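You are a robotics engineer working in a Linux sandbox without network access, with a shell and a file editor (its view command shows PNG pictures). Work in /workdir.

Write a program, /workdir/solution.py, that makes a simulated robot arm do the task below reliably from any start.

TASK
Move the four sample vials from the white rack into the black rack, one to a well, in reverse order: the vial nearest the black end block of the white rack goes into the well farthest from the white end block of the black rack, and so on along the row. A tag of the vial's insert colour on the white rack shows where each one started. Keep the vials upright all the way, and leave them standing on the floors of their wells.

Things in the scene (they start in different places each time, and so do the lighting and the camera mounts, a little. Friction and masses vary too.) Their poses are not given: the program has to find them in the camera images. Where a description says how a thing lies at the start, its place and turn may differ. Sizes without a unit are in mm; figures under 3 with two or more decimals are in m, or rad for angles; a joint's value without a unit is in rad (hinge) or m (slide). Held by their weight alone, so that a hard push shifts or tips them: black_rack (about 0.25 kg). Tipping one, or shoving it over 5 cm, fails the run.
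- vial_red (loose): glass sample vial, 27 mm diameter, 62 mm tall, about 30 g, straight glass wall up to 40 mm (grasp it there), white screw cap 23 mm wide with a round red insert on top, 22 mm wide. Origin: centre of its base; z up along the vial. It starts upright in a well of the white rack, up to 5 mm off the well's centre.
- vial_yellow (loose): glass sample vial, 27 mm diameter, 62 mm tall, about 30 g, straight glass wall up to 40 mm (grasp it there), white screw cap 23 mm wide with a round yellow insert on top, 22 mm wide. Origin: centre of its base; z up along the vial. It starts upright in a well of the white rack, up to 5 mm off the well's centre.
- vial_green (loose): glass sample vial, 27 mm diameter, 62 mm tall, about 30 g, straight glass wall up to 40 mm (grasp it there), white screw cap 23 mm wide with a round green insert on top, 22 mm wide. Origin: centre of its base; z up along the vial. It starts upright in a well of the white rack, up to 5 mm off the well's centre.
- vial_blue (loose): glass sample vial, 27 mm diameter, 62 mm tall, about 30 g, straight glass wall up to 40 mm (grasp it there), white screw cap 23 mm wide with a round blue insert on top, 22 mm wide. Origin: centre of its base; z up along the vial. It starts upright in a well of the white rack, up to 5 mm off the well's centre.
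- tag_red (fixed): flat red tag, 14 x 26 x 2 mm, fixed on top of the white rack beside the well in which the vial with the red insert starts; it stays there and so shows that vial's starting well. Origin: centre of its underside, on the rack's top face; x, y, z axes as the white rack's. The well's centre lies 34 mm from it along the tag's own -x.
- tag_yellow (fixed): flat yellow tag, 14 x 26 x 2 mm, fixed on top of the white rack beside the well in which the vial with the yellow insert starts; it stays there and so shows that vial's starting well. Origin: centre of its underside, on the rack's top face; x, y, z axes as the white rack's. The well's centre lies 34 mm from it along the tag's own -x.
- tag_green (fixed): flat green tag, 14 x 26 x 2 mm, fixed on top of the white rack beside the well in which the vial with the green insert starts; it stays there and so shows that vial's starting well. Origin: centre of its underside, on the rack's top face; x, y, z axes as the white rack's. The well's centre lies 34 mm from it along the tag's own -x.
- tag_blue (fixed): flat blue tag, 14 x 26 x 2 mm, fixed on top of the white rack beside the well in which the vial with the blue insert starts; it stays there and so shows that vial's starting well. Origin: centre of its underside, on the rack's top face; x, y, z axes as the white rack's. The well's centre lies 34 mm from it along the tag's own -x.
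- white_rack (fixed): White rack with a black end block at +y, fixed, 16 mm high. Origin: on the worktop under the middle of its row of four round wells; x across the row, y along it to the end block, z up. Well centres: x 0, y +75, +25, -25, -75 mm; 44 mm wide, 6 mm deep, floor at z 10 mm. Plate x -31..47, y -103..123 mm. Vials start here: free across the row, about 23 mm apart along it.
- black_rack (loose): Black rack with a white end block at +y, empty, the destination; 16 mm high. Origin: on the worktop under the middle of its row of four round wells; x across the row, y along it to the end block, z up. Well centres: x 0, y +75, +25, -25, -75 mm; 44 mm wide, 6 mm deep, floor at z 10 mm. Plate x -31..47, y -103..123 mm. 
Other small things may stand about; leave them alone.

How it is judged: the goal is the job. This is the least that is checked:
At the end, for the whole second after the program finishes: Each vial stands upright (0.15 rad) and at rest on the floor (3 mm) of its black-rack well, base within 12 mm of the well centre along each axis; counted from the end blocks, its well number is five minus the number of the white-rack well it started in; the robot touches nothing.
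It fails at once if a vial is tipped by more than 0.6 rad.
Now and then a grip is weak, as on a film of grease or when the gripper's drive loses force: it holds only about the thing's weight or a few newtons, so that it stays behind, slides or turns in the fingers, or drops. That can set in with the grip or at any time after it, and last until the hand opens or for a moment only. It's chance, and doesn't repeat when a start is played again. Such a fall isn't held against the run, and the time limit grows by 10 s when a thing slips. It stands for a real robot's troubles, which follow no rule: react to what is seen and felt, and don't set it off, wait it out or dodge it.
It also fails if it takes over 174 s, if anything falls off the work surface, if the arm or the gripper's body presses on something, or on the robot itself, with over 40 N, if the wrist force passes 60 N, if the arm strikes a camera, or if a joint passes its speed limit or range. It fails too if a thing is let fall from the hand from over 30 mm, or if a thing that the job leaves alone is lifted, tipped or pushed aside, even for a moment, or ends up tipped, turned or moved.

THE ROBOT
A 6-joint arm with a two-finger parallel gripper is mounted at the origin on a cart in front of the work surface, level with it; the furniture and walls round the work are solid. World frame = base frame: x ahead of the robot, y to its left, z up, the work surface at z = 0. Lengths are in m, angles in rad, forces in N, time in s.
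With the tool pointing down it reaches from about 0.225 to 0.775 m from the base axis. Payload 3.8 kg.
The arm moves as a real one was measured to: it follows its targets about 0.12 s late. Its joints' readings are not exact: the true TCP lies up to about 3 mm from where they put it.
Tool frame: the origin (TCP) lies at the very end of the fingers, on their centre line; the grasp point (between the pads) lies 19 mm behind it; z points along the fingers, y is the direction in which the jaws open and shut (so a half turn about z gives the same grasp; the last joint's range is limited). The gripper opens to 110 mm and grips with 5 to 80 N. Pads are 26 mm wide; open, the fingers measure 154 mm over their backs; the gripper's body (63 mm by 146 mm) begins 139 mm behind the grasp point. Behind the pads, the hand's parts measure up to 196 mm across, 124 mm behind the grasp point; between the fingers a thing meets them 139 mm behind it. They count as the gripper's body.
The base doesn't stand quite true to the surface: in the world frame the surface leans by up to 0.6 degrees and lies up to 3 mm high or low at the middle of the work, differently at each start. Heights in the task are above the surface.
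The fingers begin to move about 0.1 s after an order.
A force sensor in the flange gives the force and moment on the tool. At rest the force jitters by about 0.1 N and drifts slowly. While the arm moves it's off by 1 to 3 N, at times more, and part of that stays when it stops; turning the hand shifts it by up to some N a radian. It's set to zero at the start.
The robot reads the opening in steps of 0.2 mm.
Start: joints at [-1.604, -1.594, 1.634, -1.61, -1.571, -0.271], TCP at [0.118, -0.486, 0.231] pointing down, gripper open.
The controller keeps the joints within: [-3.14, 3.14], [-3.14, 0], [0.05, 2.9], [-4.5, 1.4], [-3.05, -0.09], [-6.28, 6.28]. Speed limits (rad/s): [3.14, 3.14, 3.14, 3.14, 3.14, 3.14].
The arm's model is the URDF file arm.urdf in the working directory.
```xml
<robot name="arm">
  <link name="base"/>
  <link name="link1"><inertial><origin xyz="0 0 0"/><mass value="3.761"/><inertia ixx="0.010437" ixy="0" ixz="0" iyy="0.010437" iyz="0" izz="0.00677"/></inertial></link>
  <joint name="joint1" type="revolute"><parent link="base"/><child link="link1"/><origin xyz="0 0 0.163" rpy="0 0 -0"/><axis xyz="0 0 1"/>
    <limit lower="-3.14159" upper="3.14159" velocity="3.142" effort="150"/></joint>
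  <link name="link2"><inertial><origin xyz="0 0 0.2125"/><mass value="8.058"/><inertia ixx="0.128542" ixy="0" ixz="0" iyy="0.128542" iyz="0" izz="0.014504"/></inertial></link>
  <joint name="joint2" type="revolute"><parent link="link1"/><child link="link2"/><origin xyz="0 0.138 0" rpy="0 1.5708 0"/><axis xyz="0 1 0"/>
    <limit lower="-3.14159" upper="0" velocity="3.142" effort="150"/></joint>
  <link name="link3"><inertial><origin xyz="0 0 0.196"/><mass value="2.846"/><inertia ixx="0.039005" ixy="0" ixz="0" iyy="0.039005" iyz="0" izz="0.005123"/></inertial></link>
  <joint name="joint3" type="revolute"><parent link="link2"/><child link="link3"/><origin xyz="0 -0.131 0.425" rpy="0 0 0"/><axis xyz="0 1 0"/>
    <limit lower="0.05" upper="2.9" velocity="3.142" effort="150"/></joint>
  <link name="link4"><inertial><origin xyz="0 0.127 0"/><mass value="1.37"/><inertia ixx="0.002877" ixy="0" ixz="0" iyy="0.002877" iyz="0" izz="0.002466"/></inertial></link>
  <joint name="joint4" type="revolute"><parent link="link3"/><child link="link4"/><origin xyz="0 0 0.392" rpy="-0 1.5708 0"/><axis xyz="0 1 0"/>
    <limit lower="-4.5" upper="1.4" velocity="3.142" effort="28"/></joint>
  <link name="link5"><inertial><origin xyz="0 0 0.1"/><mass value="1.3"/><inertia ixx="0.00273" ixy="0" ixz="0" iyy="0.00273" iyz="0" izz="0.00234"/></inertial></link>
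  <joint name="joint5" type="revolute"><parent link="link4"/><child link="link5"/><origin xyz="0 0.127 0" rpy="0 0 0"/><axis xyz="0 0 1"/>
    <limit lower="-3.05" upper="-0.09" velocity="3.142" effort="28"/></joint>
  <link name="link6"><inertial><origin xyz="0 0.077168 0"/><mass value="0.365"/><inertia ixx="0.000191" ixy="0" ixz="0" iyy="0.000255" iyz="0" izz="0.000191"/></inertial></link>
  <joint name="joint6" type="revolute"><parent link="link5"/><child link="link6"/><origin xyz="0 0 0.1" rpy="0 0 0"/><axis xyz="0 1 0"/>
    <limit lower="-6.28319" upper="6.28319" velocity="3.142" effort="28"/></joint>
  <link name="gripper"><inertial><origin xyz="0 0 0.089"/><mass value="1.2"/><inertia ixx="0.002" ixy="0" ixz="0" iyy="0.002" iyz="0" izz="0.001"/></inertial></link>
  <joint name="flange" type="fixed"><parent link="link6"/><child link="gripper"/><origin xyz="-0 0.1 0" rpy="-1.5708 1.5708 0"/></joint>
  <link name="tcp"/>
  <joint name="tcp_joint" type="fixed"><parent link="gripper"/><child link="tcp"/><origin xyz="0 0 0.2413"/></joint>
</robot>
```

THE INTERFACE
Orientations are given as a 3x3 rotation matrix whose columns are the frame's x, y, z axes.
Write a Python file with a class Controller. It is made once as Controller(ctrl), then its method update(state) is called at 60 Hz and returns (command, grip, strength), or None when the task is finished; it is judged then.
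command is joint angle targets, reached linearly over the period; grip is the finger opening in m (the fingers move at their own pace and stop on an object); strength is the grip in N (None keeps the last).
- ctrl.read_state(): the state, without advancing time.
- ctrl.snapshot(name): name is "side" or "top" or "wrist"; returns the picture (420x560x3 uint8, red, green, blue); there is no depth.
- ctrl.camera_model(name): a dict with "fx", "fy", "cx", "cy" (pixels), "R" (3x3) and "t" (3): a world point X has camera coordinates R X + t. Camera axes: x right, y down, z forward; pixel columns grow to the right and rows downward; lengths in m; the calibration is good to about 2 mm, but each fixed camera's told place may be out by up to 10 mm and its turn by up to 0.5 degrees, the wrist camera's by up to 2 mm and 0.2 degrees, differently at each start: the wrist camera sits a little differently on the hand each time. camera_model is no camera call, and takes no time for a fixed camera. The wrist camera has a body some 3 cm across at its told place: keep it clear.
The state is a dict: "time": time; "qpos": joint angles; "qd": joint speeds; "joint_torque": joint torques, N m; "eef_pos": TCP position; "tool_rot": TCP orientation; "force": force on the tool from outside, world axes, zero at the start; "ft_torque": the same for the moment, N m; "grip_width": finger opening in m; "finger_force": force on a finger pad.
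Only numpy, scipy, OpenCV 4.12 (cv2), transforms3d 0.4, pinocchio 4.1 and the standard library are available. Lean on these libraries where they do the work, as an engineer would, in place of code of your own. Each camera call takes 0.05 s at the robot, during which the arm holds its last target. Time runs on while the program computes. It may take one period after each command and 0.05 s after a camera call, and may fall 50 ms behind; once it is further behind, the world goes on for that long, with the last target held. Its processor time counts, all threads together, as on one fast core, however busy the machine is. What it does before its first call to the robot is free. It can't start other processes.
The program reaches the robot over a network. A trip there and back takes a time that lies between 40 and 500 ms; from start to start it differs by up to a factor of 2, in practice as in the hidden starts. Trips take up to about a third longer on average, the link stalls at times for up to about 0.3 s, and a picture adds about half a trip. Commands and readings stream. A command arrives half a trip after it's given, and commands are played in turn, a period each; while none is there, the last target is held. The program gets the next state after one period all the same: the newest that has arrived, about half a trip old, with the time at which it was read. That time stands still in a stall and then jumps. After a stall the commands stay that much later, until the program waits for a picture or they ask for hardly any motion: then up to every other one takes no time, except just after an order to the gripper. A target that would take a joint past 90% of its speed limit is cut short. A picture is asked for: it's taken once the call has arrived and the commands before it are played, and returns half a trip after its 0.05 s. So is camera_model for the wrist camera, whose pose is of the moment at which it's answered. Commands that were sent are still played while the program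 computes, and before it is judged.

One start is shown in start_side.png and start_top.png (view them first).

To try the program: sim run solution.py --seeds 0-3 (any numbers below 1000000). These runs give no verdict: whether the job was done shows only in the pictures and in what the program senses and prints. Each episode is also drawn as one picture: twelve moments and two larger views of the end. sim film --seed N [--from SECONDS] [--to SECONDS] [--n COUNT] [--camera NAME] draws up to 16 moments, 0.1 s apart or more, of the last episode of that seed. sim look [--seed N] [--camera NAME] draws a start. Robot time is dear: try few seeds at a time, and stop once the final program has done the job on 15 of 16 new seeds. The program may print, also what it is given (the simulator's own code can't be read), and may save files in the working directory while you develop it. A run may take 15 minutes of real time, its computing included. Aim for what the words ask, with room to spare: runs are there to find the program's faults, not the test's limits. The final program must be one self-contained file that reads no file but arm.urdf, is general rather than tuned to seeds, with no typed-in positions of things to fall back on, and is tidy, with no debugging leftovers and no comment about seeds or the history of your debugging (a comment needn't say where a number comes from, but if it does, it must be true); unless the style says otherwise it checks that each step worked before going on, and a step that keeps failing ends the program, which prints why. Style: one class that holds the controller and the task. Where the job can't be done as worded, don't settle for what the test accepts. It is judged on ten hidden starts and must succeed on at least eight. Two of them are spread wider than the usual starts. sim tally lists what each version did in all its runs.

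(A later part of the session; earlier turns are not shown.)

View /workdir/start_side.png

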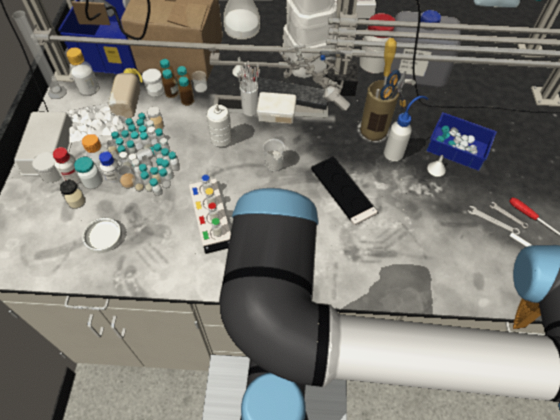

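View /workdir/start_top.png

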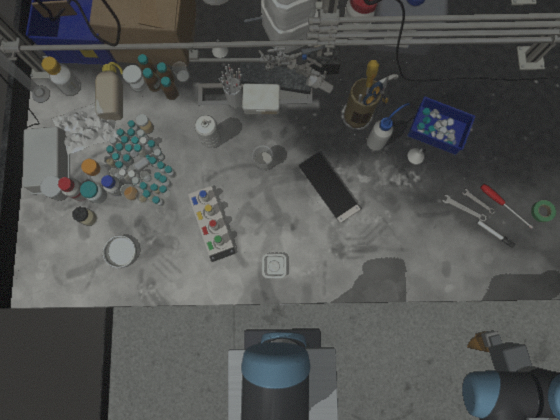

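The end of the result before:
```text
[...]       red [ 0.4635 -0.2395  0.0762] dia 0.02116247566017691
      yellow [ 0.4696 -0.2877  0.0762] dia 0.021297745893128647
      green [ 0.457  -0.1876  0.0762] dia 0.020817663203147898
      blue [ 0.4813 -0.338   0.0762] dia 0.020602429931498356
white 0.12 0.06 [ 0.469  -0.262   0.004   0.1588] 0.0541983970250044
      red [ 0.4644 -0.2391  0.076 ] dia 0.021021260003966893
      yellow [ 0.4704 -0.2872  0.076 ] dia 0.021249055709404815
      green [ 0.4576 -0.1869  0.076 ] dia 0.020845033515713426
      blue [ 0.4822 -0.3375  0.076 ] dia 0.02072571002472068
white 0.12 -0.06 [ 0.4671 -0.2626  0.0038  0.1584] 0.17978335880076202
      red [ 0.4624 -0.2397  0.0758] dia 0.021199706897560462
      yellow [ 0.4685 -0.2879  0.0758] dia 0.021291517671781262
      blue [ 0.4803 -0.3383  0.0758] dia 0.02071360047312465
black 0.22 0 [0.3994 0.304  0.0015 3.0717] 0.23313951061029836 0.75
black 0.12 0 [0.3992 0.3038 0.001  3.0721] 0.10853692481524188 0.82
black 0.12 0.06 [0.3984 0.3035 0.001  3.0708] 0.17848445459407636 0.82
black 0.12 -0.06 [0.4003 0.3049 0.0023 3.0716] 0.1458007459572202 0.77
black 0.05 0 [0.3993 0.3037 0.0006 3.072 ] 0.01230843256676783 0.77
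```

```bash
cd /workdir; cat > solution.py <<'E'
"""Move four vials from the white rack into the black rack, in reverse order."""
import cv2
import numpy as np
import pinocchio as pin
from scipy.interpolate import CubicSpline
from scipy.ndimage import map_coordinates
from scipy.optimize import least_squares
from transforms3d.euler import euler2mat

RATE = 60

# Racks, in their own frame. Wells are counted from the end block.
WELL_Y = (0.075, 0.025, -0.025, -0.075)
WELL_RADIUS, FLOOR_Z, PLATE_Z = 0.022, 0.010, 0.016
PLATE_X, PLATE_Y, BLOCK_END = (-0.031, 0.047), (-0.103, 0.103), 0.123
TAG_X, TAG_Z = 0.034, 0.018

# Vials.
VIAL_HEIGHT, VIAL_WIDTH, INSERT_WIDTH = 0.062, 0.027, 0.022
HUES = {"red": (-18, 16), "yellow": (39, 72), "green": (95, 158), "blue": (200, 245)}

# Hand.
WIDE, NARROW, STRENGTH = 0.110, 0.048, 15.0
GRASP_Z = 0.015      # fingertips above the base of the held vial
CARRY_Z = 0.130      # fingertips above the worktop when carrying
SURVEY_Z = 0.200
ATTEMPTS = 4


class Controller:
    def __init__(self, ctrl):
        self.ctrl = ctrl
        self.model = pin.buildModelFromUrdf("arm.urdf")
        self.data = self.model.createData()
        self.tcp = self.model.getFrameId("tcp")
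        self.state = ctrl.read_state()
        self.q = np.array(self.state["qpos"])
        rot = self.state["tool_rot"]
        self.pose = np.r_[self.state["eef_pos"], np.arctan2(rot[1, 0], rot[0, 0]), 0.0]
        self.grip = WIDE
        self.wrist = ctrl.camera_model("wrist")
        self.mount = pin.SE3(self.wrist["R"], self.wrist["t"]) * self.hand()
        self.task = self.run()

    def update(self, state):
        self.state = state
        try:
            next(self.task)
        except StopIteration:
            return None
        except RuntimeError as error:
            self.say(f"giving up: {error}")
            return None
        return self.q, self.grip, STRENGTH

    def say(self, text):
        print(f"[{self.state['time']:6.1f} s] {text}")

    # ---------------------------------------------------------------- task

    def run(self):
        white, black = self.find_racks(self.snapshot("top"))
        yield from self.move(self.over(black, SURVEY_Z), straight=False)
        self.black = self.fit_black_rack((yield from self.look()), black, orient=True)
        yield from self.move(self.over(self.black, CARRY_Z))
        self.black = self.fit_black_rack((yield from self.look()), self.black)
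        yield from self.move(self.over(self.black, SURVEY_Z))
        yield from self.move(self.over(white, SURVEY_Z))
        self.white, order = self.fit_white_rack((yield from self.look()), white)
        yield from self.move(self.over(self.white, CARRY_Z))
        self.white, order = self.fit_white_rack((yield from self.look()), self.white)
        self.say(f"white {self.white.round(4)} black {self.black.round(4)} {order}")
        self.grip = NARROW
        for i, colour in enumerate(order):
            yield from self.transfer(colour, i)
        self.grip = WIDE
        yield from self.move(self.over(self.black, SURVEY_Z))
        view = yield from self.look()
        self.black = self.fit_black_rack(view, self.black)
        for i, colour in enumerate(order):
            well = self.well(self.black, 3 - i)
            base = self.find_upright(view, colour, well)
            self.say(f"{colour} off {None if base is None else (1e3 * (base - well)).round(1)}")

    def transfer(self, colour, index):
        base = self.well(self.white, index)
        yaw = self.row_yaw(self.white)
        for _ in range(ATTEMPTS):
            yield from self.move([*base[:2], CARRY_Z, yaw, 0])
            base = self.find_upright((yield from self.look()), colour, base)
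            if base is None:
                raise RuntimeError(f"{colour} not seen")
            yield from self.move([*base[:2], CARRY_Z - 0.04, yaw, 0])
            yield from self.move([*base[:2], base[2] + GRASP_Z, yaw, 0], speed=0.12)
            yield from self.settle()
            yield from self.close()
            first = self.held_cap((yield from self.look()), colour)
            self.say(f"{colour} grip {self.state['grip_width']:.4f} {self.state['finger_force']:.1f} cap {first}")
            yield from self.move(self.pose + [0, 0, 0.012, 0, 0], speed=0.05)
            cap = self.held_cap((yield from self.look()), colour)
            self.say(f"   lifted {self.state['grip_width']:.4f} {self.state['finger_force']:.1f} cap {cap}")
            if cap is not None and np.linalg.norm(cap - first) < 0.004:
                break
            yield from self.move(self.pose - [0, 0, 0.012, 0, 0], speed=0.05)
            yield from self.release()
            yield from self.move([*base[:2], CARRY_Z, yaw, 0])
        yield from self.move([*base[:2], CARRY_Z, yaw, 0], speed=0.15)
        well = self.well(self.black, 3 - index)
        yaw = self.row_yaw(self.black)
        yield from self.move([*well[:2], CARRY_Z, yaw, 0])
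        cap = self.held_cap((yield from self.look()), colour)
        self.say(f"   carried {self.state['grip_width']:.4f} {self.state['finger_force']:.1f} cap {cap}")
        if cap is None:
            self.grip = WIDE
            yield from self.move(self.pose + [0, 0, 0.1, 0, 0])
            yield from self.look()
            self.snapshot("top")
            raise RuntimeError("lost")
        offset = self.rotation(self.pose) @ cap
        xy = well[:2] - offset[:2]
        z = well[2] + GRASP_Z + cap[2] - first[2]
        yield from self.move([*xy, z + 0.005, yaw, 0], speed=0.12)
        touched = yield from self.touch_down(0.010)
        self.say(f"   touched {touched} at {1e3 * (self.pose[2] - z):.1f}")
        yield from self.release()
        yield from self.move([*xy, CARRY_Z, yaw, 0])
        base = self.find_upright((yield from self.look()), colour, well)
        self.say(f"   placed {None if base is None else (1e3 * (base - well)).round(1)}")

    # -------------------------------------------------------------- motion

    def hand(self):
        return pin.SE3(np.array(self.state["tool_rot"]), np.array(self.state["eef_pos"]))

    @staticmethod
    def rotation(pose):
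        return euler2mat(np.pi, pose[4], pose[3])

    def solve_ik(self, pose, q):
        rot = self.rotation(pose)
        for _ in range(80):
            jac = pin.computeFrameJacobian(self.model, self.data, q, self.tcp, pin.LOCAL_WORLD_ALIGNED)
            at = pin.updateFramePlacement(self.model, self.data, self.tcp)
            error = np.r_[pose[:3] - at.translation, pin.log3(rot @ at.rotation.T)]
            if np.abs(error).max() < 1e-6:
                return q
            step = np.linalg.solve(jac, error)
            q = q + step * min(1.0, 0.3 / np.abs(step).max())
        raise RuntimeError(f"out of reach: {pose.round(3)}")

    def move(self, pose, speed=0.35, straight=True):
        pose = np.array(pose, float)
        path = [self.q]
        for knot in np.linspace(self.pose, pose, 13)[1:]:
            path.append(self.solve_ik(knot, path[-1]))
        path = np.array(path if straight else [path[0], path[-1]])
        knots = np.linspace(0, 1, len(path))
        spline = CubicSpline(knots, path)
        distance = np.linalg.norm(pose[:3] - self.pose[:3])
        seconds = max(0.3, 1.875 * distance / speed, 2.4 * np.sqrt(distance / 1.0),
                      1.875 * np.abs(spline(knots, 1)).max() / 1.8)
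        for u in np.linspace(0, 1, int(seconds * RATE) + 1)[1:]:
            self.q = spline(u ** 3 * (10 - 15 * u + 6 * u * u))
            yield
        self.pose = pose

    def wait(self, seconds):
        for _ in range(round(seconds * RATE)):
            yield

    def settle(self):
        for _ in range(3 * RATE):
            if np.abs(self.state["qpos"] - self.q).max() < 6e-4:
                return
            yield
        raise RuntimeError("the arm does not reach its target")

    def close(self):
        self.grip = 0.0
        widths = []
        for _ in range(3 * RATE):
            yield
            widths.append(self.state["grip_width"])
            if widths[-1] < VIAL_WIDTH + 0.004 and len(widths) > 12 and np.ptp(widths[-12:]) < 5e-4:
                return

    def release(self):
        self.grip = NARROW
        for _ in range(3 * RATE):
            yield
            if self.state["grip_width"] > NARROW - 0.002:
                return
        raise RuntimeError("the gripper does not open")

    def touch_down(self, depth):
        yield from self.settle()
        forces = []
        for _ in range(10):
            yield
            forces.append(self.state["force"][2])
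        rest = np.mean(forces)
        lowest = self.pose[2] - depth
        touched = False
        while not touched and self.state["eef_pos"][2] > lowest + 3e-4:
            self.pose[2] = max(lowest, self.pose[2] - 0.004 / RATE)
            self.q = self.solve_ik(self.pose, self.q)
            yield
            touched = self.state["force"][2] - rest > 4.0
        if touched:
            yield from self.move([*self.pose[:2], self.state["eef_pos"][2], *self.pose[3:]])
        return touched

    # ------------------------------------------------------------ geometry

    @staticmethod
    def to_world(rack, points):
        return np.asarray(points) @ euler2mat(0, 0, rack[3]).T + rack[:3]

    def well(self, rack, index):
        return self.to_world(rack, [0, WELL_Y[index], FLOOR_Z])

    @staticmethod
    def row_yaw(rack):
        outward = np.arctan2(rack[1], rack[0])
        return outward + (rack[3] - outward) % np.pi - np.pi / 2

    def over(self, rack, z):
        return np.r_[rack[:2], z, self.row_yaw(rack), 0]

    @staticmethod
    def project(view, points):
        seen = np.asarray(points) @ view["R"].T + view["t"]
        return seen[..., :2] / seen[..., 2:] * [view["fx"], view["fy"]] + [view["cx"], view["cy"]]

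    @staticmethod
    def rays(view, pixels):
        flat = (np.asarray(pixels) - [view["cx"], view["cy"]]) / [view["fx"], view["fy"]]
        return -view["t"] @ view["R"], flat @ view["R"][:2] + view["R"][2]

    def on_plane(self, view, pixels, z):
        eye, rays = self.rays(view, pixels)
        return eye + rays * (z - eye[2]) / rays[..., 2:]

    # -------------------------------------------------------------- vision

    def snapshot(self, name):
        image = self.ctrl.snapshot(name)
        if name != "wrist":
            return dict(self.ctrl.camera_model(name), image=image)
        self.state = self.ctrl.read_state()
        camera = self.mount * self.hand().inverse()
        return dict(self.wrist, R=camera.rotation.copy(), t=camera.translation.copy(), image=image)

    def look(self):
        yield from self.wait(0.3)
        return self.snapshot("wrist")

    def sample(self, view, picture, points):
        pixels = self.project(view, points)
        return map_coordinates(picture, [pixels[..., 1], pixels[..., 0]], order=1, mode="nearest")

    def find_racks(self, view):
        step, half = 0.004, 38
        xs, ys = np.arange(0.08, 0.93, step), np.arange(-0.72, 0.72, step)
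        grid = np.dstack(np.broadcast_arrays(xs[:, None], ys, PLATE_Z))
        plan = cv2.remap(view["image"], self.project(view, grid).astype(np.float32), None,
                         cv2.INTER_LINEAR, borderMode=cv2.BORDER_REPLICATE).astype(np.float32)
        light = np.log(plan.max(2) + 10)
        plan /= np.median(plan, axis=(0, 1))
        colour = np.ptp(plan, axis=2) / (plan.max(2) + 0.2)
        a, b = np.mgrid[-half:half + 1, -half:half + 1] * step

        def match(picture, template, mask):
            score = cv2.matchTemplate(picture, np.float32(template), cv2.TM_CCOEFF_NORMED, mask=np.float32(mask))
            return np.nan_to_num(score, posinf=0, neginf=0)

        yaws = np.radians(np.arange(0, 360, 8))
        white, black = [], []
        for yaw in yaws:
            x, y = np.cos(yaw) * a + np.sin(yaw) * b, np.cos(yaw) * b - np.sin(yaw) * a
            outside = np.max([PLATE_X[0] - x, x - PLATE_X[1], PLATE_Y[0] - y, y - BLOCK_END], axis=0)
            plate, near, block = outside < 0, outside < 0.012, y > PLATE_Y[1]
            tags = (abs(x - TAG_X) < 0.007) & (abs(y[..., None] - WELL_Y).min(2) < 0.013)
            clear = near & ((abs(x) > 0.02) | (abs(y) > 0.095))
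            black.append(match(light, np.where(plate, block, 0.75), near))
            white.append((match(light, np.where(plate, ~block, 0.75), clear & ~tags)
                          + match(colour, tags, clear)) / 2)
        racks = []
        for scores in np.array(white), np.array(black):
            k, i, j = np.unravel_index(scores.argmax(), scores.shape)
            racks.append(np.array([xs[i + half], ys[j + half], 0, yaws[k]]))
            self.say(f"score {scores.max():.2f} {racks[-1].round(3)}")
        return racks

    def fit_black_rack(self, view, rack, orient=False):
        light = np.log(cv2.GaussianBlur(view["image"].mean(2), (0, 0), 0.7) + 20)
        edges = [(x, y, PLATE_Z, side, 0, 0) for x, side in zip(PLATE_X, (-1, 1))
                 for y in np.linspace(-0.095, 0.095, 24)]
        edges += [(x, y, PLATE_Z, 0, side, 0) for y, side in zip(PLATE_Y, (-1, 1))
                  for x in np.linspace(-0.027, 0.043, 24)]
        points, normals = np.hsplit(np.array(edges), 2)
        for reach in (0.022, 0.006, 0.003):
            across = self.to_world(rack, points[:, None] + normals[:, None] * np.arange(-reach, reach, 2.5e-4)[:, None])
            rise = cv2.GaussianBlur(np.gradient(self.sample(view, light, across), axis=1), (9, 1), 1.5)
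            found = self.project(view, across[np.arange(len(points)), rise.argmax(1)])

            def misfit(pose):
                gap = self.on_plane(view, found, pose[2] + PLATE_Z) - self.to_world(pose, points)
                return (gap * (self.to_world(pose, normals) - pose[:3])).sum(1)

            fit = least_squares(lambda pose: 1e3 * misfit(pose), rack, loss="cauchy", f_scale=100 * reach)
            rack = fit.x
        self.say(f"black fit {rack.round(4)} {(abs(fit.fun) < 1).reshape(4, -1).mean(1).round(2)}")
        if orient:
            turned = np.r_[self.to_world(rack, [sum(PLATE_X), 0, 0]), rack[3] + np.pi]
            slope = np.hypot(*np.gradient(light))
            angles = np.linspace(0, 2 * np.pi, 48, endpoint=False)
            rims = [(WELL_RADIUS * np.cos(a), y + WELL_RADIUS * np.sin(a), PLATE_Z) for y in WELL_Y for a in angles]
            block = [(x, BLOCK_END, PLATE_Z) for x in np.linspace(*PLATE_X, 30)]
            block += [(x, y, PLATE_Z) for x in PLATE_X for y in np.linspace(PLATE_Y[1] + 0.004, BLOCK_END, 10)]
            cues = [[np.sqrt(self.sample(view, slope, self.to_world(pose, marks))).mean() for marks in (rims, block)]
                    for pose in (rack, turned)]
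            self.say(f"cues {np.round(cues, 3).tolist()}")
            if np.prod(cues[1]) > np.prod(cues[0]):
                rack = turned
        return rack

    @staticmethod
    def blobs(view, colour):
        image = view["image"].astype(np.float32)
        hue, saturation, value = cv2.split(cv2.cvtColor(image, cv2.COLOR_RGB2HSV))
        low, high = HUES[colour]
        core = np.uint8(((hue - low) % 360 < high - low) & (saturation > 0.3) & (value > 30))
        core = cv2.morphologyEx(core, cv2.MORPH_OPEN, np.ones((3, 3)))
        chroma = saturation * value
        cover = np.clip((chroma / (cv2.dilate(chroma * core, np.ones((5, 5))) + 1) - 0.35) / 0.3, 0, 1)
        count, labels = cv2.connectedComponents(core)
        found = []
        for label in range(1, count):
            rows, cols = np.nonzero(cv2.dilate(np.uint8(labels == label), np.ones((3, 3))))
            weights = cover[rows, cols]
            if weights.sum() > 30:
                pixels = np.c_[cols, rows]
                found.append((pixels.astype(float), weights))
        return found

    def patches(self, view, colour, z):
        """Centre, length and width of each patch of a colour, taken as lying flat at height z."""
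        for pixels, weights in self.blobs(view, colour):
            points = self.on_plane(view, pixels, z)
            width, length = 4 * np.sqrt(np.linalg.eigvalsh(np.cov(points[:, :2].T, aweights=weights)))
            yield self.on_plane(view, np.average(pixels, axis=0, weights=weights), z), length, width

    def fit_white_rack(self, view, rack):
        model = np.array([(TAG_X, y, TAG_Z) for y in WELL_Y])
        tags = {}
        for colour in HUES:
            for centre, length, width in self.patches(view, colour, rack[2] + TAG_Z):
                gaps = np.linalg.norm(self.to_world(rack, model) - centre, axis=1)
                if gaps.min() < 0.024 and 0.024 < length < 0.036 and 0.011 < width < 0.021:
                    tags[gaps.argmin()] = colour, self.project(view, centre)
        if len({colour for colour, _ in tags.values()}) < 4:
            raise RuntimeError("tags not seen")
        order, pixels = zip(*(tags[i] for i in range(4)))
        fit = least_squares(lambda pose: (self.project(view, self.to_world(pose, model)) - pixels).ravel(), rack)
        self.say(f"white fit {fit.x.round(4)} {abs(fit.fun).max():.2f}")
        return fit.x, order

    def find_upright(self, view, colour, near):
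        for centre, length, width in self.patches(view, colour, near[2] + VIAL_HEIGHT):
            base = centre - [0, 0, VIAL_HEIGHT]
            if np.linalg.norm(base - near) < 0.02 and abs(length - INSERT_WIDTH) < 0.003 and width > 0.85 * length:
                return base
        return None

    def held_cap(self, view, colour):
        hand = self.hand()
        z = hand.translation[2] - GRASP_Z + VIAL_HEIGHT
        eye = -view["t"] @ view["R"]
        for centre, length, width in self.patches(view, colour, z):
            cap = hand.actInv(eye + (centre - eye) * INSERT_WIDTH / length)
            if abs(cap[1]) < 0.008 and abs(cap[0]) < 0.025 and -0.06 < cap[2] < 0:
                self.say(f"      {length:.5f} {width:.5f} {hand.actInv(centre).round(4)}")
                return cap.round(4)
        return None
E
cat > dev/logger.py <<'E'

import pickle, zlib
_Base=Controller
class Controller(_Base):
    def __init__(s,ctrl):
        s.views=[]; s.rows=[]; super().__init__(ctrl)
    def snapshot(s,name):
        v=super().snapshot(name); s.views.append(dict(v,name=name,st=s.state,pose=s.pose.copy())); return v
    def update(s,st):
        try: r=super().update(st)
        except Exception:
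            import traceback; print(traceback.format_exc()); r=None
        s.rows.append(np.r_[st['time'],st['eef_pos'],st['force'],st['grip_width'],st['finger_force'],s.grip,np.abs(st['qpos']-s.q).max()])
        if r is None:
            n='data/log_%08x.pkl'%zlib.crc32(s.views[0]['image'].tobytes()); pickle.dump((s.views,np.array(s.rows)),open(n,'wb')); print('LOG',n)
        return r
E
cat > dev/go.sh <<'E'
cat solution.py dev/logger.py $2 > dev/logged.py; sim run dev/logged.py --seeds $1
E
sh dev/go.sh 0-1
```

```text
seed 0: ran (77.08 s, 0.56 s of it while the program computed)
  peaks (forces smoothed over 0.04 s; joint_speed as a share of its limit): {'wrist_N': 13.52, 'joint_speed': 0.55}
  printed:
    [   0.1 s] score 0.86 [0.628 0.2   0.    3.211]
    [   0.1 s] score 0.92 [ 0.644 -0.084  0.     1.396]
    [   5.3 s] black fit [ 0.6446 -0.0809  0.0022  1.4585] [0.83 1.   1.   1.  ]
    [   5.3 s] cues [[0.185, 0.242], [0.092, 0.12]]
    [   6.7 s] black fit [ 0.6443 -0.0807  0.0028  1.4582] [0.96 1.   1.   1.  ]
    [   9.4 s] white fit [0.6192 0.2046 0.0045 3.2667] 0.22
    [  10.8 s] white fit [0.6189 0.2042 0.0049 3.2666] 0.08
    [  10.8 s] white [0.6189 0.2042 0.0049 3.2666] black [ 0.6443 -0.0807  0.0028  1.4582] ('red', 'green', 'yellow', 'blue')
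    [  15.3 s]       0.02145 0.02104 [-0.0007 -0.0012 -0.047 ]
    [  15.3 s] red grip 0.0244 15.0 cap [ 0.0011 -0.0013 -0.0425]
    [  16.4 s]       0.02147 0.02109 [-0.0007 -0.0012 -0.047 ]
    [  16.4 s]    lifted 0.0244 15.0 cap [ 0.001  -0.0013 -0.0427]
    [  19.8 s]       0.02136 0.02117 [-0.0006 -0.0012 -0.047 ]
    [  19.8 s]    carried 0.0244 15.0 cap [ 0.0014 -0.0013 -0.0417]
    [  23.9 s]    touched True at 0.2
    [  26.0 s]    placed [-0.9 -0.6  0. ]
    [  31.7 s]       0.02128 0.02086 [-0.0009 -0.001  -0.047 ]
    [  31.7 s] green grip 0.0244 15.0 cap [ 0.0014 -0.0011 -0.0411]
    [  32.8 s]       0.02131 0.02084 [-0.0009 -0.001  -0.047 ]
    [  32.8 s]    lifted 0.0244 15.0 cap [ 0.0013 -0.0011 -0.0414]
    [  36.1 s]       0.02128 0.02117 [-0.0007 -0.0009 -0.047 ]
    [  36.1 s]    carried 0.0244 15.0 cap [ 0.0016 -0.001  -0.0411]
    [  40.0 s]    touched True at 0.6
    [  41.9 s]    placed [-1.1 -0.7 -0. ]
    [  47.5 s]       0.02173 0.02123 [-0.0007 -0.0012 -0.047 ]
    [  47.5 s] yellow grip 0.0242 15.0 cap [ 0.0001 -0.0013 -0.0448]
    [  48.7 s]       0.02175 0.02128 [-0.0007 -0.0012 -0.047 ]
    [  48.7 s]    lifted 0.0242 15.0 cap [ 0.0001 -0.0013 -0.045 ]
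    [  52.1 s]       0.02191 0.02162 [-0.0005 -0.0011 -0.047 ]
    [  52.1 s]    carried 0.0242 15.0 cap [-0.0003 -0.0011 -0.0463]
    [  55.7 s]    touched True at 1.8
    [  57.6 s]    placed [ 0.7 -0.5 -0. ]
    [  63.4 s]       0.02136 0.02068 [-0.0008 -0.0011 -0.047 ]
    [  63.4 s] blue grip 0.0246 15.0 cap [ 0.0012 -0.0012 -0.0418]
    [  64.5 s]       0.02137 0.02068 [-0.0008 -0.0011 -0.047 ]
    [  64.5 s]    lifted 0.0246 15.0 cap [ 0.0012 -0.0012 -0.0418]
    [  68.2 s]       0.02134 0.02092 [-0.0006 -0.0011 -0.047 ]
    [  68.2 s]    carried 0.0246 15.0 cap [ 0.0015 -0.0012 -0.0416]
    [  72.3 s]    touched True at -0.3
    [  74.2 s]    placed [-0.7 -0.2  0. ]
    [  75.7 s] black fit [ 0.6449 -0.0806  0.0016  1.4593] [0.83 1.   0.71 1.  ]
    [  75.7 s] red off [ 0.3  0.6 -0. ]
    [  75.7 s] green off [-0.7 -0.2 -0. ]
    [  75.7 s] yellow off [ 0.8 -0.8 -0. ]
    [  75.7 s] blue off [-1.4 -1.2 -0. ]
    LOG data/log_121f721b.pkl
seed 1: ran (85.35 s, 0.68 s of it while the program computed)
  peaks (forces smoothed over 0.04 s; joint_speed as a share of its limit): {'wrist_N': 13.9, 'joint_speed': 0.37}
  printed:
    [   0.1 s] score 0.82 [ 0.452 -0.32   0.     2.793]
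    [   0.1 s] score 0.94 [0.524 0.268 0.    5.725]
    [   6.3 s] black fit [ 5.3440e-01  2.5910e-01 -1.9000e-03  5.7298e+00] [1. 1. 1. 1.]
    [   6.3 s] cues [[0.125, 0.238], [0.075, 0.078]]
    [   7.5 s] black fit [ 5.3400e-01  2.5840e-01 -6.0000e-04  5.7298e+00] [1. 1. 1. 1.]
    [  11.9 s] white fit [ 4.6240e-01 -3.3310e-01 -3.0000e-04  2.8345e+00] 0.02
    [  13.2 s] white fit [ 4.6230e-01 -3.3280e-01  1.8000e-03  2.8346e+00] 0.11
    [  13.2 s] white [ 4.6230e-01 -3.3280e-01  1.8000e-03  2.8346e+00] black [ 5.3400e-01  2.5840e-01 -6.0000e-04  5.7298e+00] ('yellow', 'red', 'blue', 'green')
    [  17.6 s]       0.02158 0.02143 [-0.0001  0.0007 -0.047 ]
    [  17.6 s] yellow grip 0.0246 15.0 cap [ 0.0012  0.0007 -0.0436]
    [  18.6 s]       0.02160 0.02148 [-0.      0.0008 -0.047 ]
    [  18.6 s]    lifted 0.0246 15.0 cap [ 0.0012  0.0007 -0.0438]
    [  23.6 s]       0.02159 0.02146 [-0.0001  0.0007 -0.047 ]
    [  23.6 s]    carried 0.0246 15.0 cap [ 0.0012  0.0007 -0.0437]
    [  27.2 s]    touched True at 1.3
    [  29.2 s]    placed [ 0.4 -0.1  0. ]
    [  35.8 s]       0.02144 0.02134 [ 0.      0.0006 -0.047 ]
    [  35.8 s] red grip 0.0244 15.0 cap [ 0.0018  0.0005 -0.0425]
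    [  36.9 s]       0.02134 0.02127 [-0.      0.0006 -0.047 ]
    [  36.9 s]    lifted 0.0244 15.0 cap [ 0.0021  0.0006 -0.0416]
    [  41.8 s]       0.02150 0.02133 [ 0.      0.0006 -0.047 ]
    [  41.8 s]    carried 0.0244 15.0 cap [ 0.0017  0.0005 -0.0429]
    [  45.4 s]    touched True at 1.7
    [  47.2 s]    placed [ 0.1 -0.4  0. ]
    [  53.7 s]       0.02071 0.02056 [-0.0001  0.0008 -0.047 ]
    [  53.7 s] blue grip 0.0244 15.0 cap [ 0.0041  0.0006 -0.0361]
    [  54.8 s]       0.02077 0.02050 [-0.0001  0.0008 -0.047 ]
    [  54.8 s]    lifted 0.0244 15.0 cap [ 0.0039  0.0006 -0.0367]
    [  59.7 s]       0.02087 0.02064 [-0.0001  0.0008 -0.047 ]
    [  59.7 s]    carried 0.0244 15.0 cap [ 0.0036  0.0007 -0.0375]
    [  63.0 s]    touched True at 2.7
    [  64.8 s]    placed [-0.9 -1.7  0. ]
    [  71.3 s]       0.02151 0.02140 [ 0.     0.001 -0.047]
    [  71.3 s] green grip 0.0246 15.0 cap [ 0.0016  0.0009 -0.0431]
    [  72.5 s]       0.02154 0.02139 [ 0.     0.001 -0.047]
    [  72.5 s]    lifted 0.0246 15.0 cap [ 0.0015  0.0009 -0.0433]
    [  77.4 s]       0.02172 0.02097 [ 0.      0.0009 -0.047 ]
    [  77.4 s]    carried 0.0246 15.0 cap [ 0.0009  0.0008 -0.0447]
    [  80.6 s]    touched True at 2.8
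    [  82.5 s]    placed [1.  0.1 0. ]
    [  84.0 s] black fit [ 5.341e-01  2.588e-01 -1.500e-03  5.731e+00] [0.92 1.   1.   0.75]
    [  84.0 s] yellow off [ 1.3 -1.1  0. ]
    [  84.0 s] red off [ 0.6 -0.7  0. ]
    [  84.0 s] blue off [-0.9 -1.4  0. ]
    [  84.0 s] green off [0.5 1.  0. ]
    LOG data/log_68ed41bf.pkl
seed 0 drawn, picture: /workdir/pics/film_5_0.png
seed 1 drawn, picture: /workdir/pics/film_5_1.png
2 run
```

View /workdir/pics/film_5_0.png

```bash
cd /workdir; cat > dev/show.py <<'E'
import sys,pickle,cv2,numpy as np
V,rows=pickle.load(open(f'data/log_{sys.argv[1]}.pkl','rb'))
if len(sys.argv)<3:
    for i,v in enumerate(V): print(i,v['name'],round(v['st']['time'],1),v['pose'].round(3))
else:
    ims=[]
    for i in map(int,sys.argv[2].split(',')):
        im=V[i]['image'][...,::-1].copy(); cv2.putText(im,f"{i} {V[i]['st']['time']:.1f}",(5,410),0,.6,(0,255,255),1); ims.append(im)
    while len(ims)%3: ims.append(ims[0]*0)
    cv2.imwrite('m.png',np.vstack([np.hstack(ims[i:i+3]) for i in range(0,len(ims),3)]))
E
python3 dev/show.py 68ed41bf 15,16,17,18,19,25; python3 -c "
import pickle,numpy as np
np.set_printoptions(precision=4,suppress=True,linewidth=160)
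V,r=pickle.load(open('data/log_68ed41bf.pkl','rb'))
print(r[(r[:,0]>25.3)&(r[:,0]<27.8)][::4][:,[0,3,4,5,6,7,8,10]])
print(r[(r[:,0]>16)&(r[:,0]<17.6)][::4][:,[0,3,4,5,6,7,8,9,10]])
"
```

View /workdir/m.png

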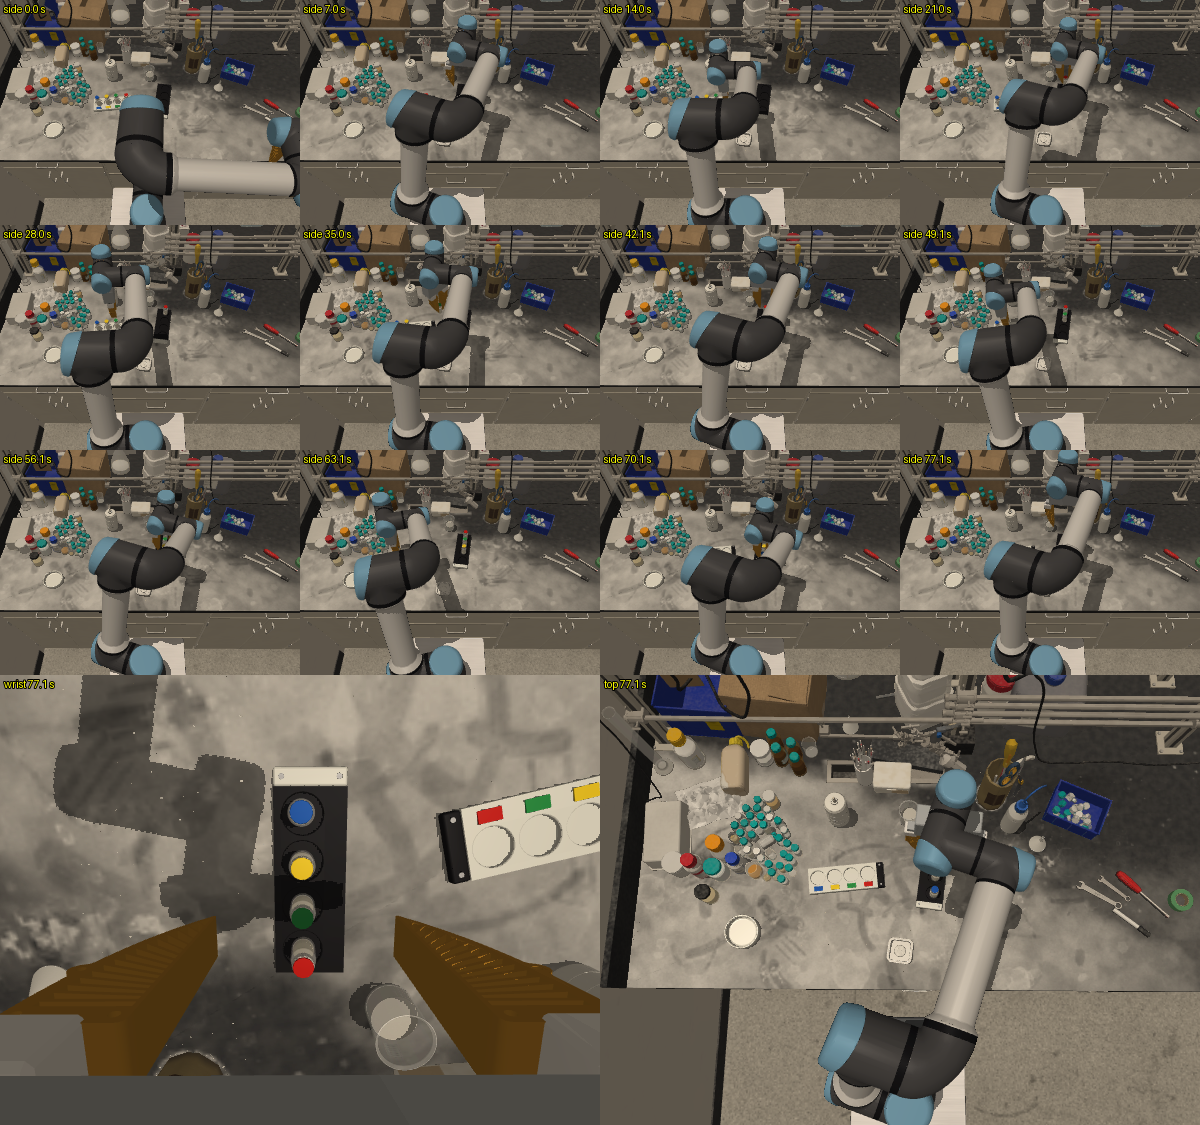

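```text
[[25.3083  0.0308 -3.8544 -1.1021 -0.1075  0.0246 14.9984  0.0045]
 [25.3667  0.0299 -4.2025 -0.8535 -0.1947  0.0246 14.9983  0.0021]
 [25.4333  0.0295 -4.1019 -0.9239  0.2259  0.0246 14.9983  0.0009]
 [25.4917  0.0294 -4.1615 -0.9294 -0.3268  0.0246 14.9984  0.0004]
 [25.575   0.0293 -4.2146 -0.8628 -0.0442  0.0246 14.9983  0.0002]
 [25.6417  0.0293 -3.996  -0.944  -0.0265  0.0246 14.9983  0.0002]
 [25.7083  0.0293 -3.9106 -0.6894 -0.0685  0.0246 14.9984  0.0009]
 [25.775   0.0293 -4.056  -0.8855  0.1216  0.0246 14.9983  0.0016]
 [25.8417  0.0293 -4.0352 -0.8268 -0.2305  0.0246 14.9983  0.0023]
 [25.9083  0.0292 -4.0621 -0.8197 -0.1522  0.0246 14.9983  0.003 ]
 [25.975   0.0291 -4.0573 -0.6246 -0.3641  0.0246 14.9983  0.0032]
 [26.0417  0.0289 -3.9665 -1.0873  0.0493  0.0246 14.9984  0.0033]
 [26.1083  0.0286 -4.0256 -1.0565 -0.0923  0.0246 14.9984  0.0033]
 [26.175   0.0284 -4.095  -0.9278 -0.2708  0.0246 14.9983  0.0034]
 [26.2417  0.0281 -3.7855 -0.9758 -0.3146  0.0246 14.9983  0.0035]
 [26.3     0.0279 -4.0809 -1.0122 -0.1133  0.0246 14.9982  0.0035]
 [26.375   0.0276 -4.0367 -0.8755 -0.3974  0.0246 14.9983  0.0034]
 [26.4333  0.0274 -4.1012 -1.2584 -0.4122  0.0246 14.9984  0.0035]
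 [26.5     0.0271 -4.1445 -0.8779 -0.4766  0.0246 14.9983  0.0034]
 [26.575   0.0268 -4.1571 -1.1176 -0.3074  0.0246 14.9983  0.0034]
 [26.6333  0.0266 -4.2637 -0.9843 -0.1207  0.0246 14.9983  0.0035]
 [26.6833  0.0263 -4.1323 -0.9384  0.144   0.0246 14.9983  0.0037]
 [26.775   0.026  -4.2606 -1.1695  0.0435  0.0246 14.9984  0.0035]
 [26.8     0.0259 -4.4475 -1.3433  0.221   0.0246 14.9983  0.004 ]
 [26.8     0.0259 -4.4475 -1.3433  0.221   0.0246 14.9983  0.0047]
 [26.975   0.0256 -5.3287 -1.2178  7.1981  0.0246 15.0044  0.003 ]
 [27.0333  0.0256 -5.4492 -1.0433  8.0251  0.0246 15.006   0.0017]
 [27.1     0.0255 -5.4957 -1.4164  8.3831  0.0246 15.0066  0.0006]
 [27.1417  0.0255 -5.7848 -1.3022  9.1312  0.0246 15.0086  0.002 ]
 [27.2333  0.0254 -5.7882 -1.5378 11.7385  0.0246 15.013   0.0032]
 [27.3     0.0252 -6.2366 -1.3516 13.4494  0.0246 15.0166  0.0039]
 [27.375   0.0252 -6.498  -1.4469 13.8808  0.0246 15.0185  0.0043]
 [27.4417  0.0253 -4.9758 -0.9193  8.7818  0.0246 15.0142  0.0036]
 [27.5     0.0254 -3.7466 -1.0603  4.0289  0.0246 15.0073  0.0027]
 [27.575   0.0256 -3.8782 -0.9201  1.1428  0.0246 15.0044  0.0012]
 [27.6333  0.0257 -4.0971 -0.9535  0.4097  0.0246 15.0034  0.0006]
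 [27.7     0.0257 -4.1425 -1.1396  0.1089  0.0378  0.      0.0002]
 [27.7667  0.0257 -4.3371 -0.9315  0.2843  0.0455  0.      0.0001]]
[[16.0083  0.0384 -3.7195  9.4969 -0.0058  0.048   0.      0.048   0.0291]
 [16.0917  0.0324 -4.6628  9.6698 -0.7004  0.048   0.      0.048   0.0145]
 [16.15    0.0297 -3.9315 10.4597 -0.1561  0.048   0.      0.048   0.0078]
 [16.2167  0.0278 -4.371  10.2079 -0.2092  0.048   0.      0.048   0.0033]
 [16.2833  0.0271 -3.995  10.5706 -0.1123  0.048   0.      0.048   0.0012]
 [16.35    0.0268 -4.1169 10.438   0.2251  0.048   0.      0.      0.0005]
 [16.4     0.0268 -3.8421 10.3735  0.2353  0.048   0.      0.      0.0002]
 [16.4833  0.0268 -4.1124 10.252   0.519   0.048   0.      0.      0.0001]
 [16.5417  0.0268 -4.1882 10.4263  0.5083  0.048   0.      0.      0.0001]
 [16.6167  0.0267 -3.9551 10.7713  0.4657  0.048   0.      0.      0.0001]
 [16.6833  0.0268 -3.9842 10.5213  0.2804  0.0431  0.      0.      0.    ]
 [16.75    0.0268 -4.4355 10.5771  0.6833  0.0246 14.805   0.      0.    ]
 [16.8167  0.0267 -4.3318 10.4874  0.6245  0.0246 14.9986  0.      0.    ]
 [16.8833  0.0267 -4.0027 10.2751  0.2462  0.0246 14.9986  0.      0.0001]
 [16.9333  0.0268 -3.9465 10.5403  0.2215  0.0246 14.9986  0.      0.    ]
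 [17.025   0.0268 -4.2632 10.5303  0.2742  0.0246 14.9986  0.      0.0001]
 [17.075   0.0268 -3.9889 10.2675  0.1671  0.0246 14.9986  0.      0.0001]
 [17.1583  0.0268 -3.9887 10.4662  0.5226  0.0246 14.9986  0.      0.0001]
 [17.2167  0.0268 -4.1238 10.3794  0.4788  0.0246 14.9986  0.      0.0001]]
```

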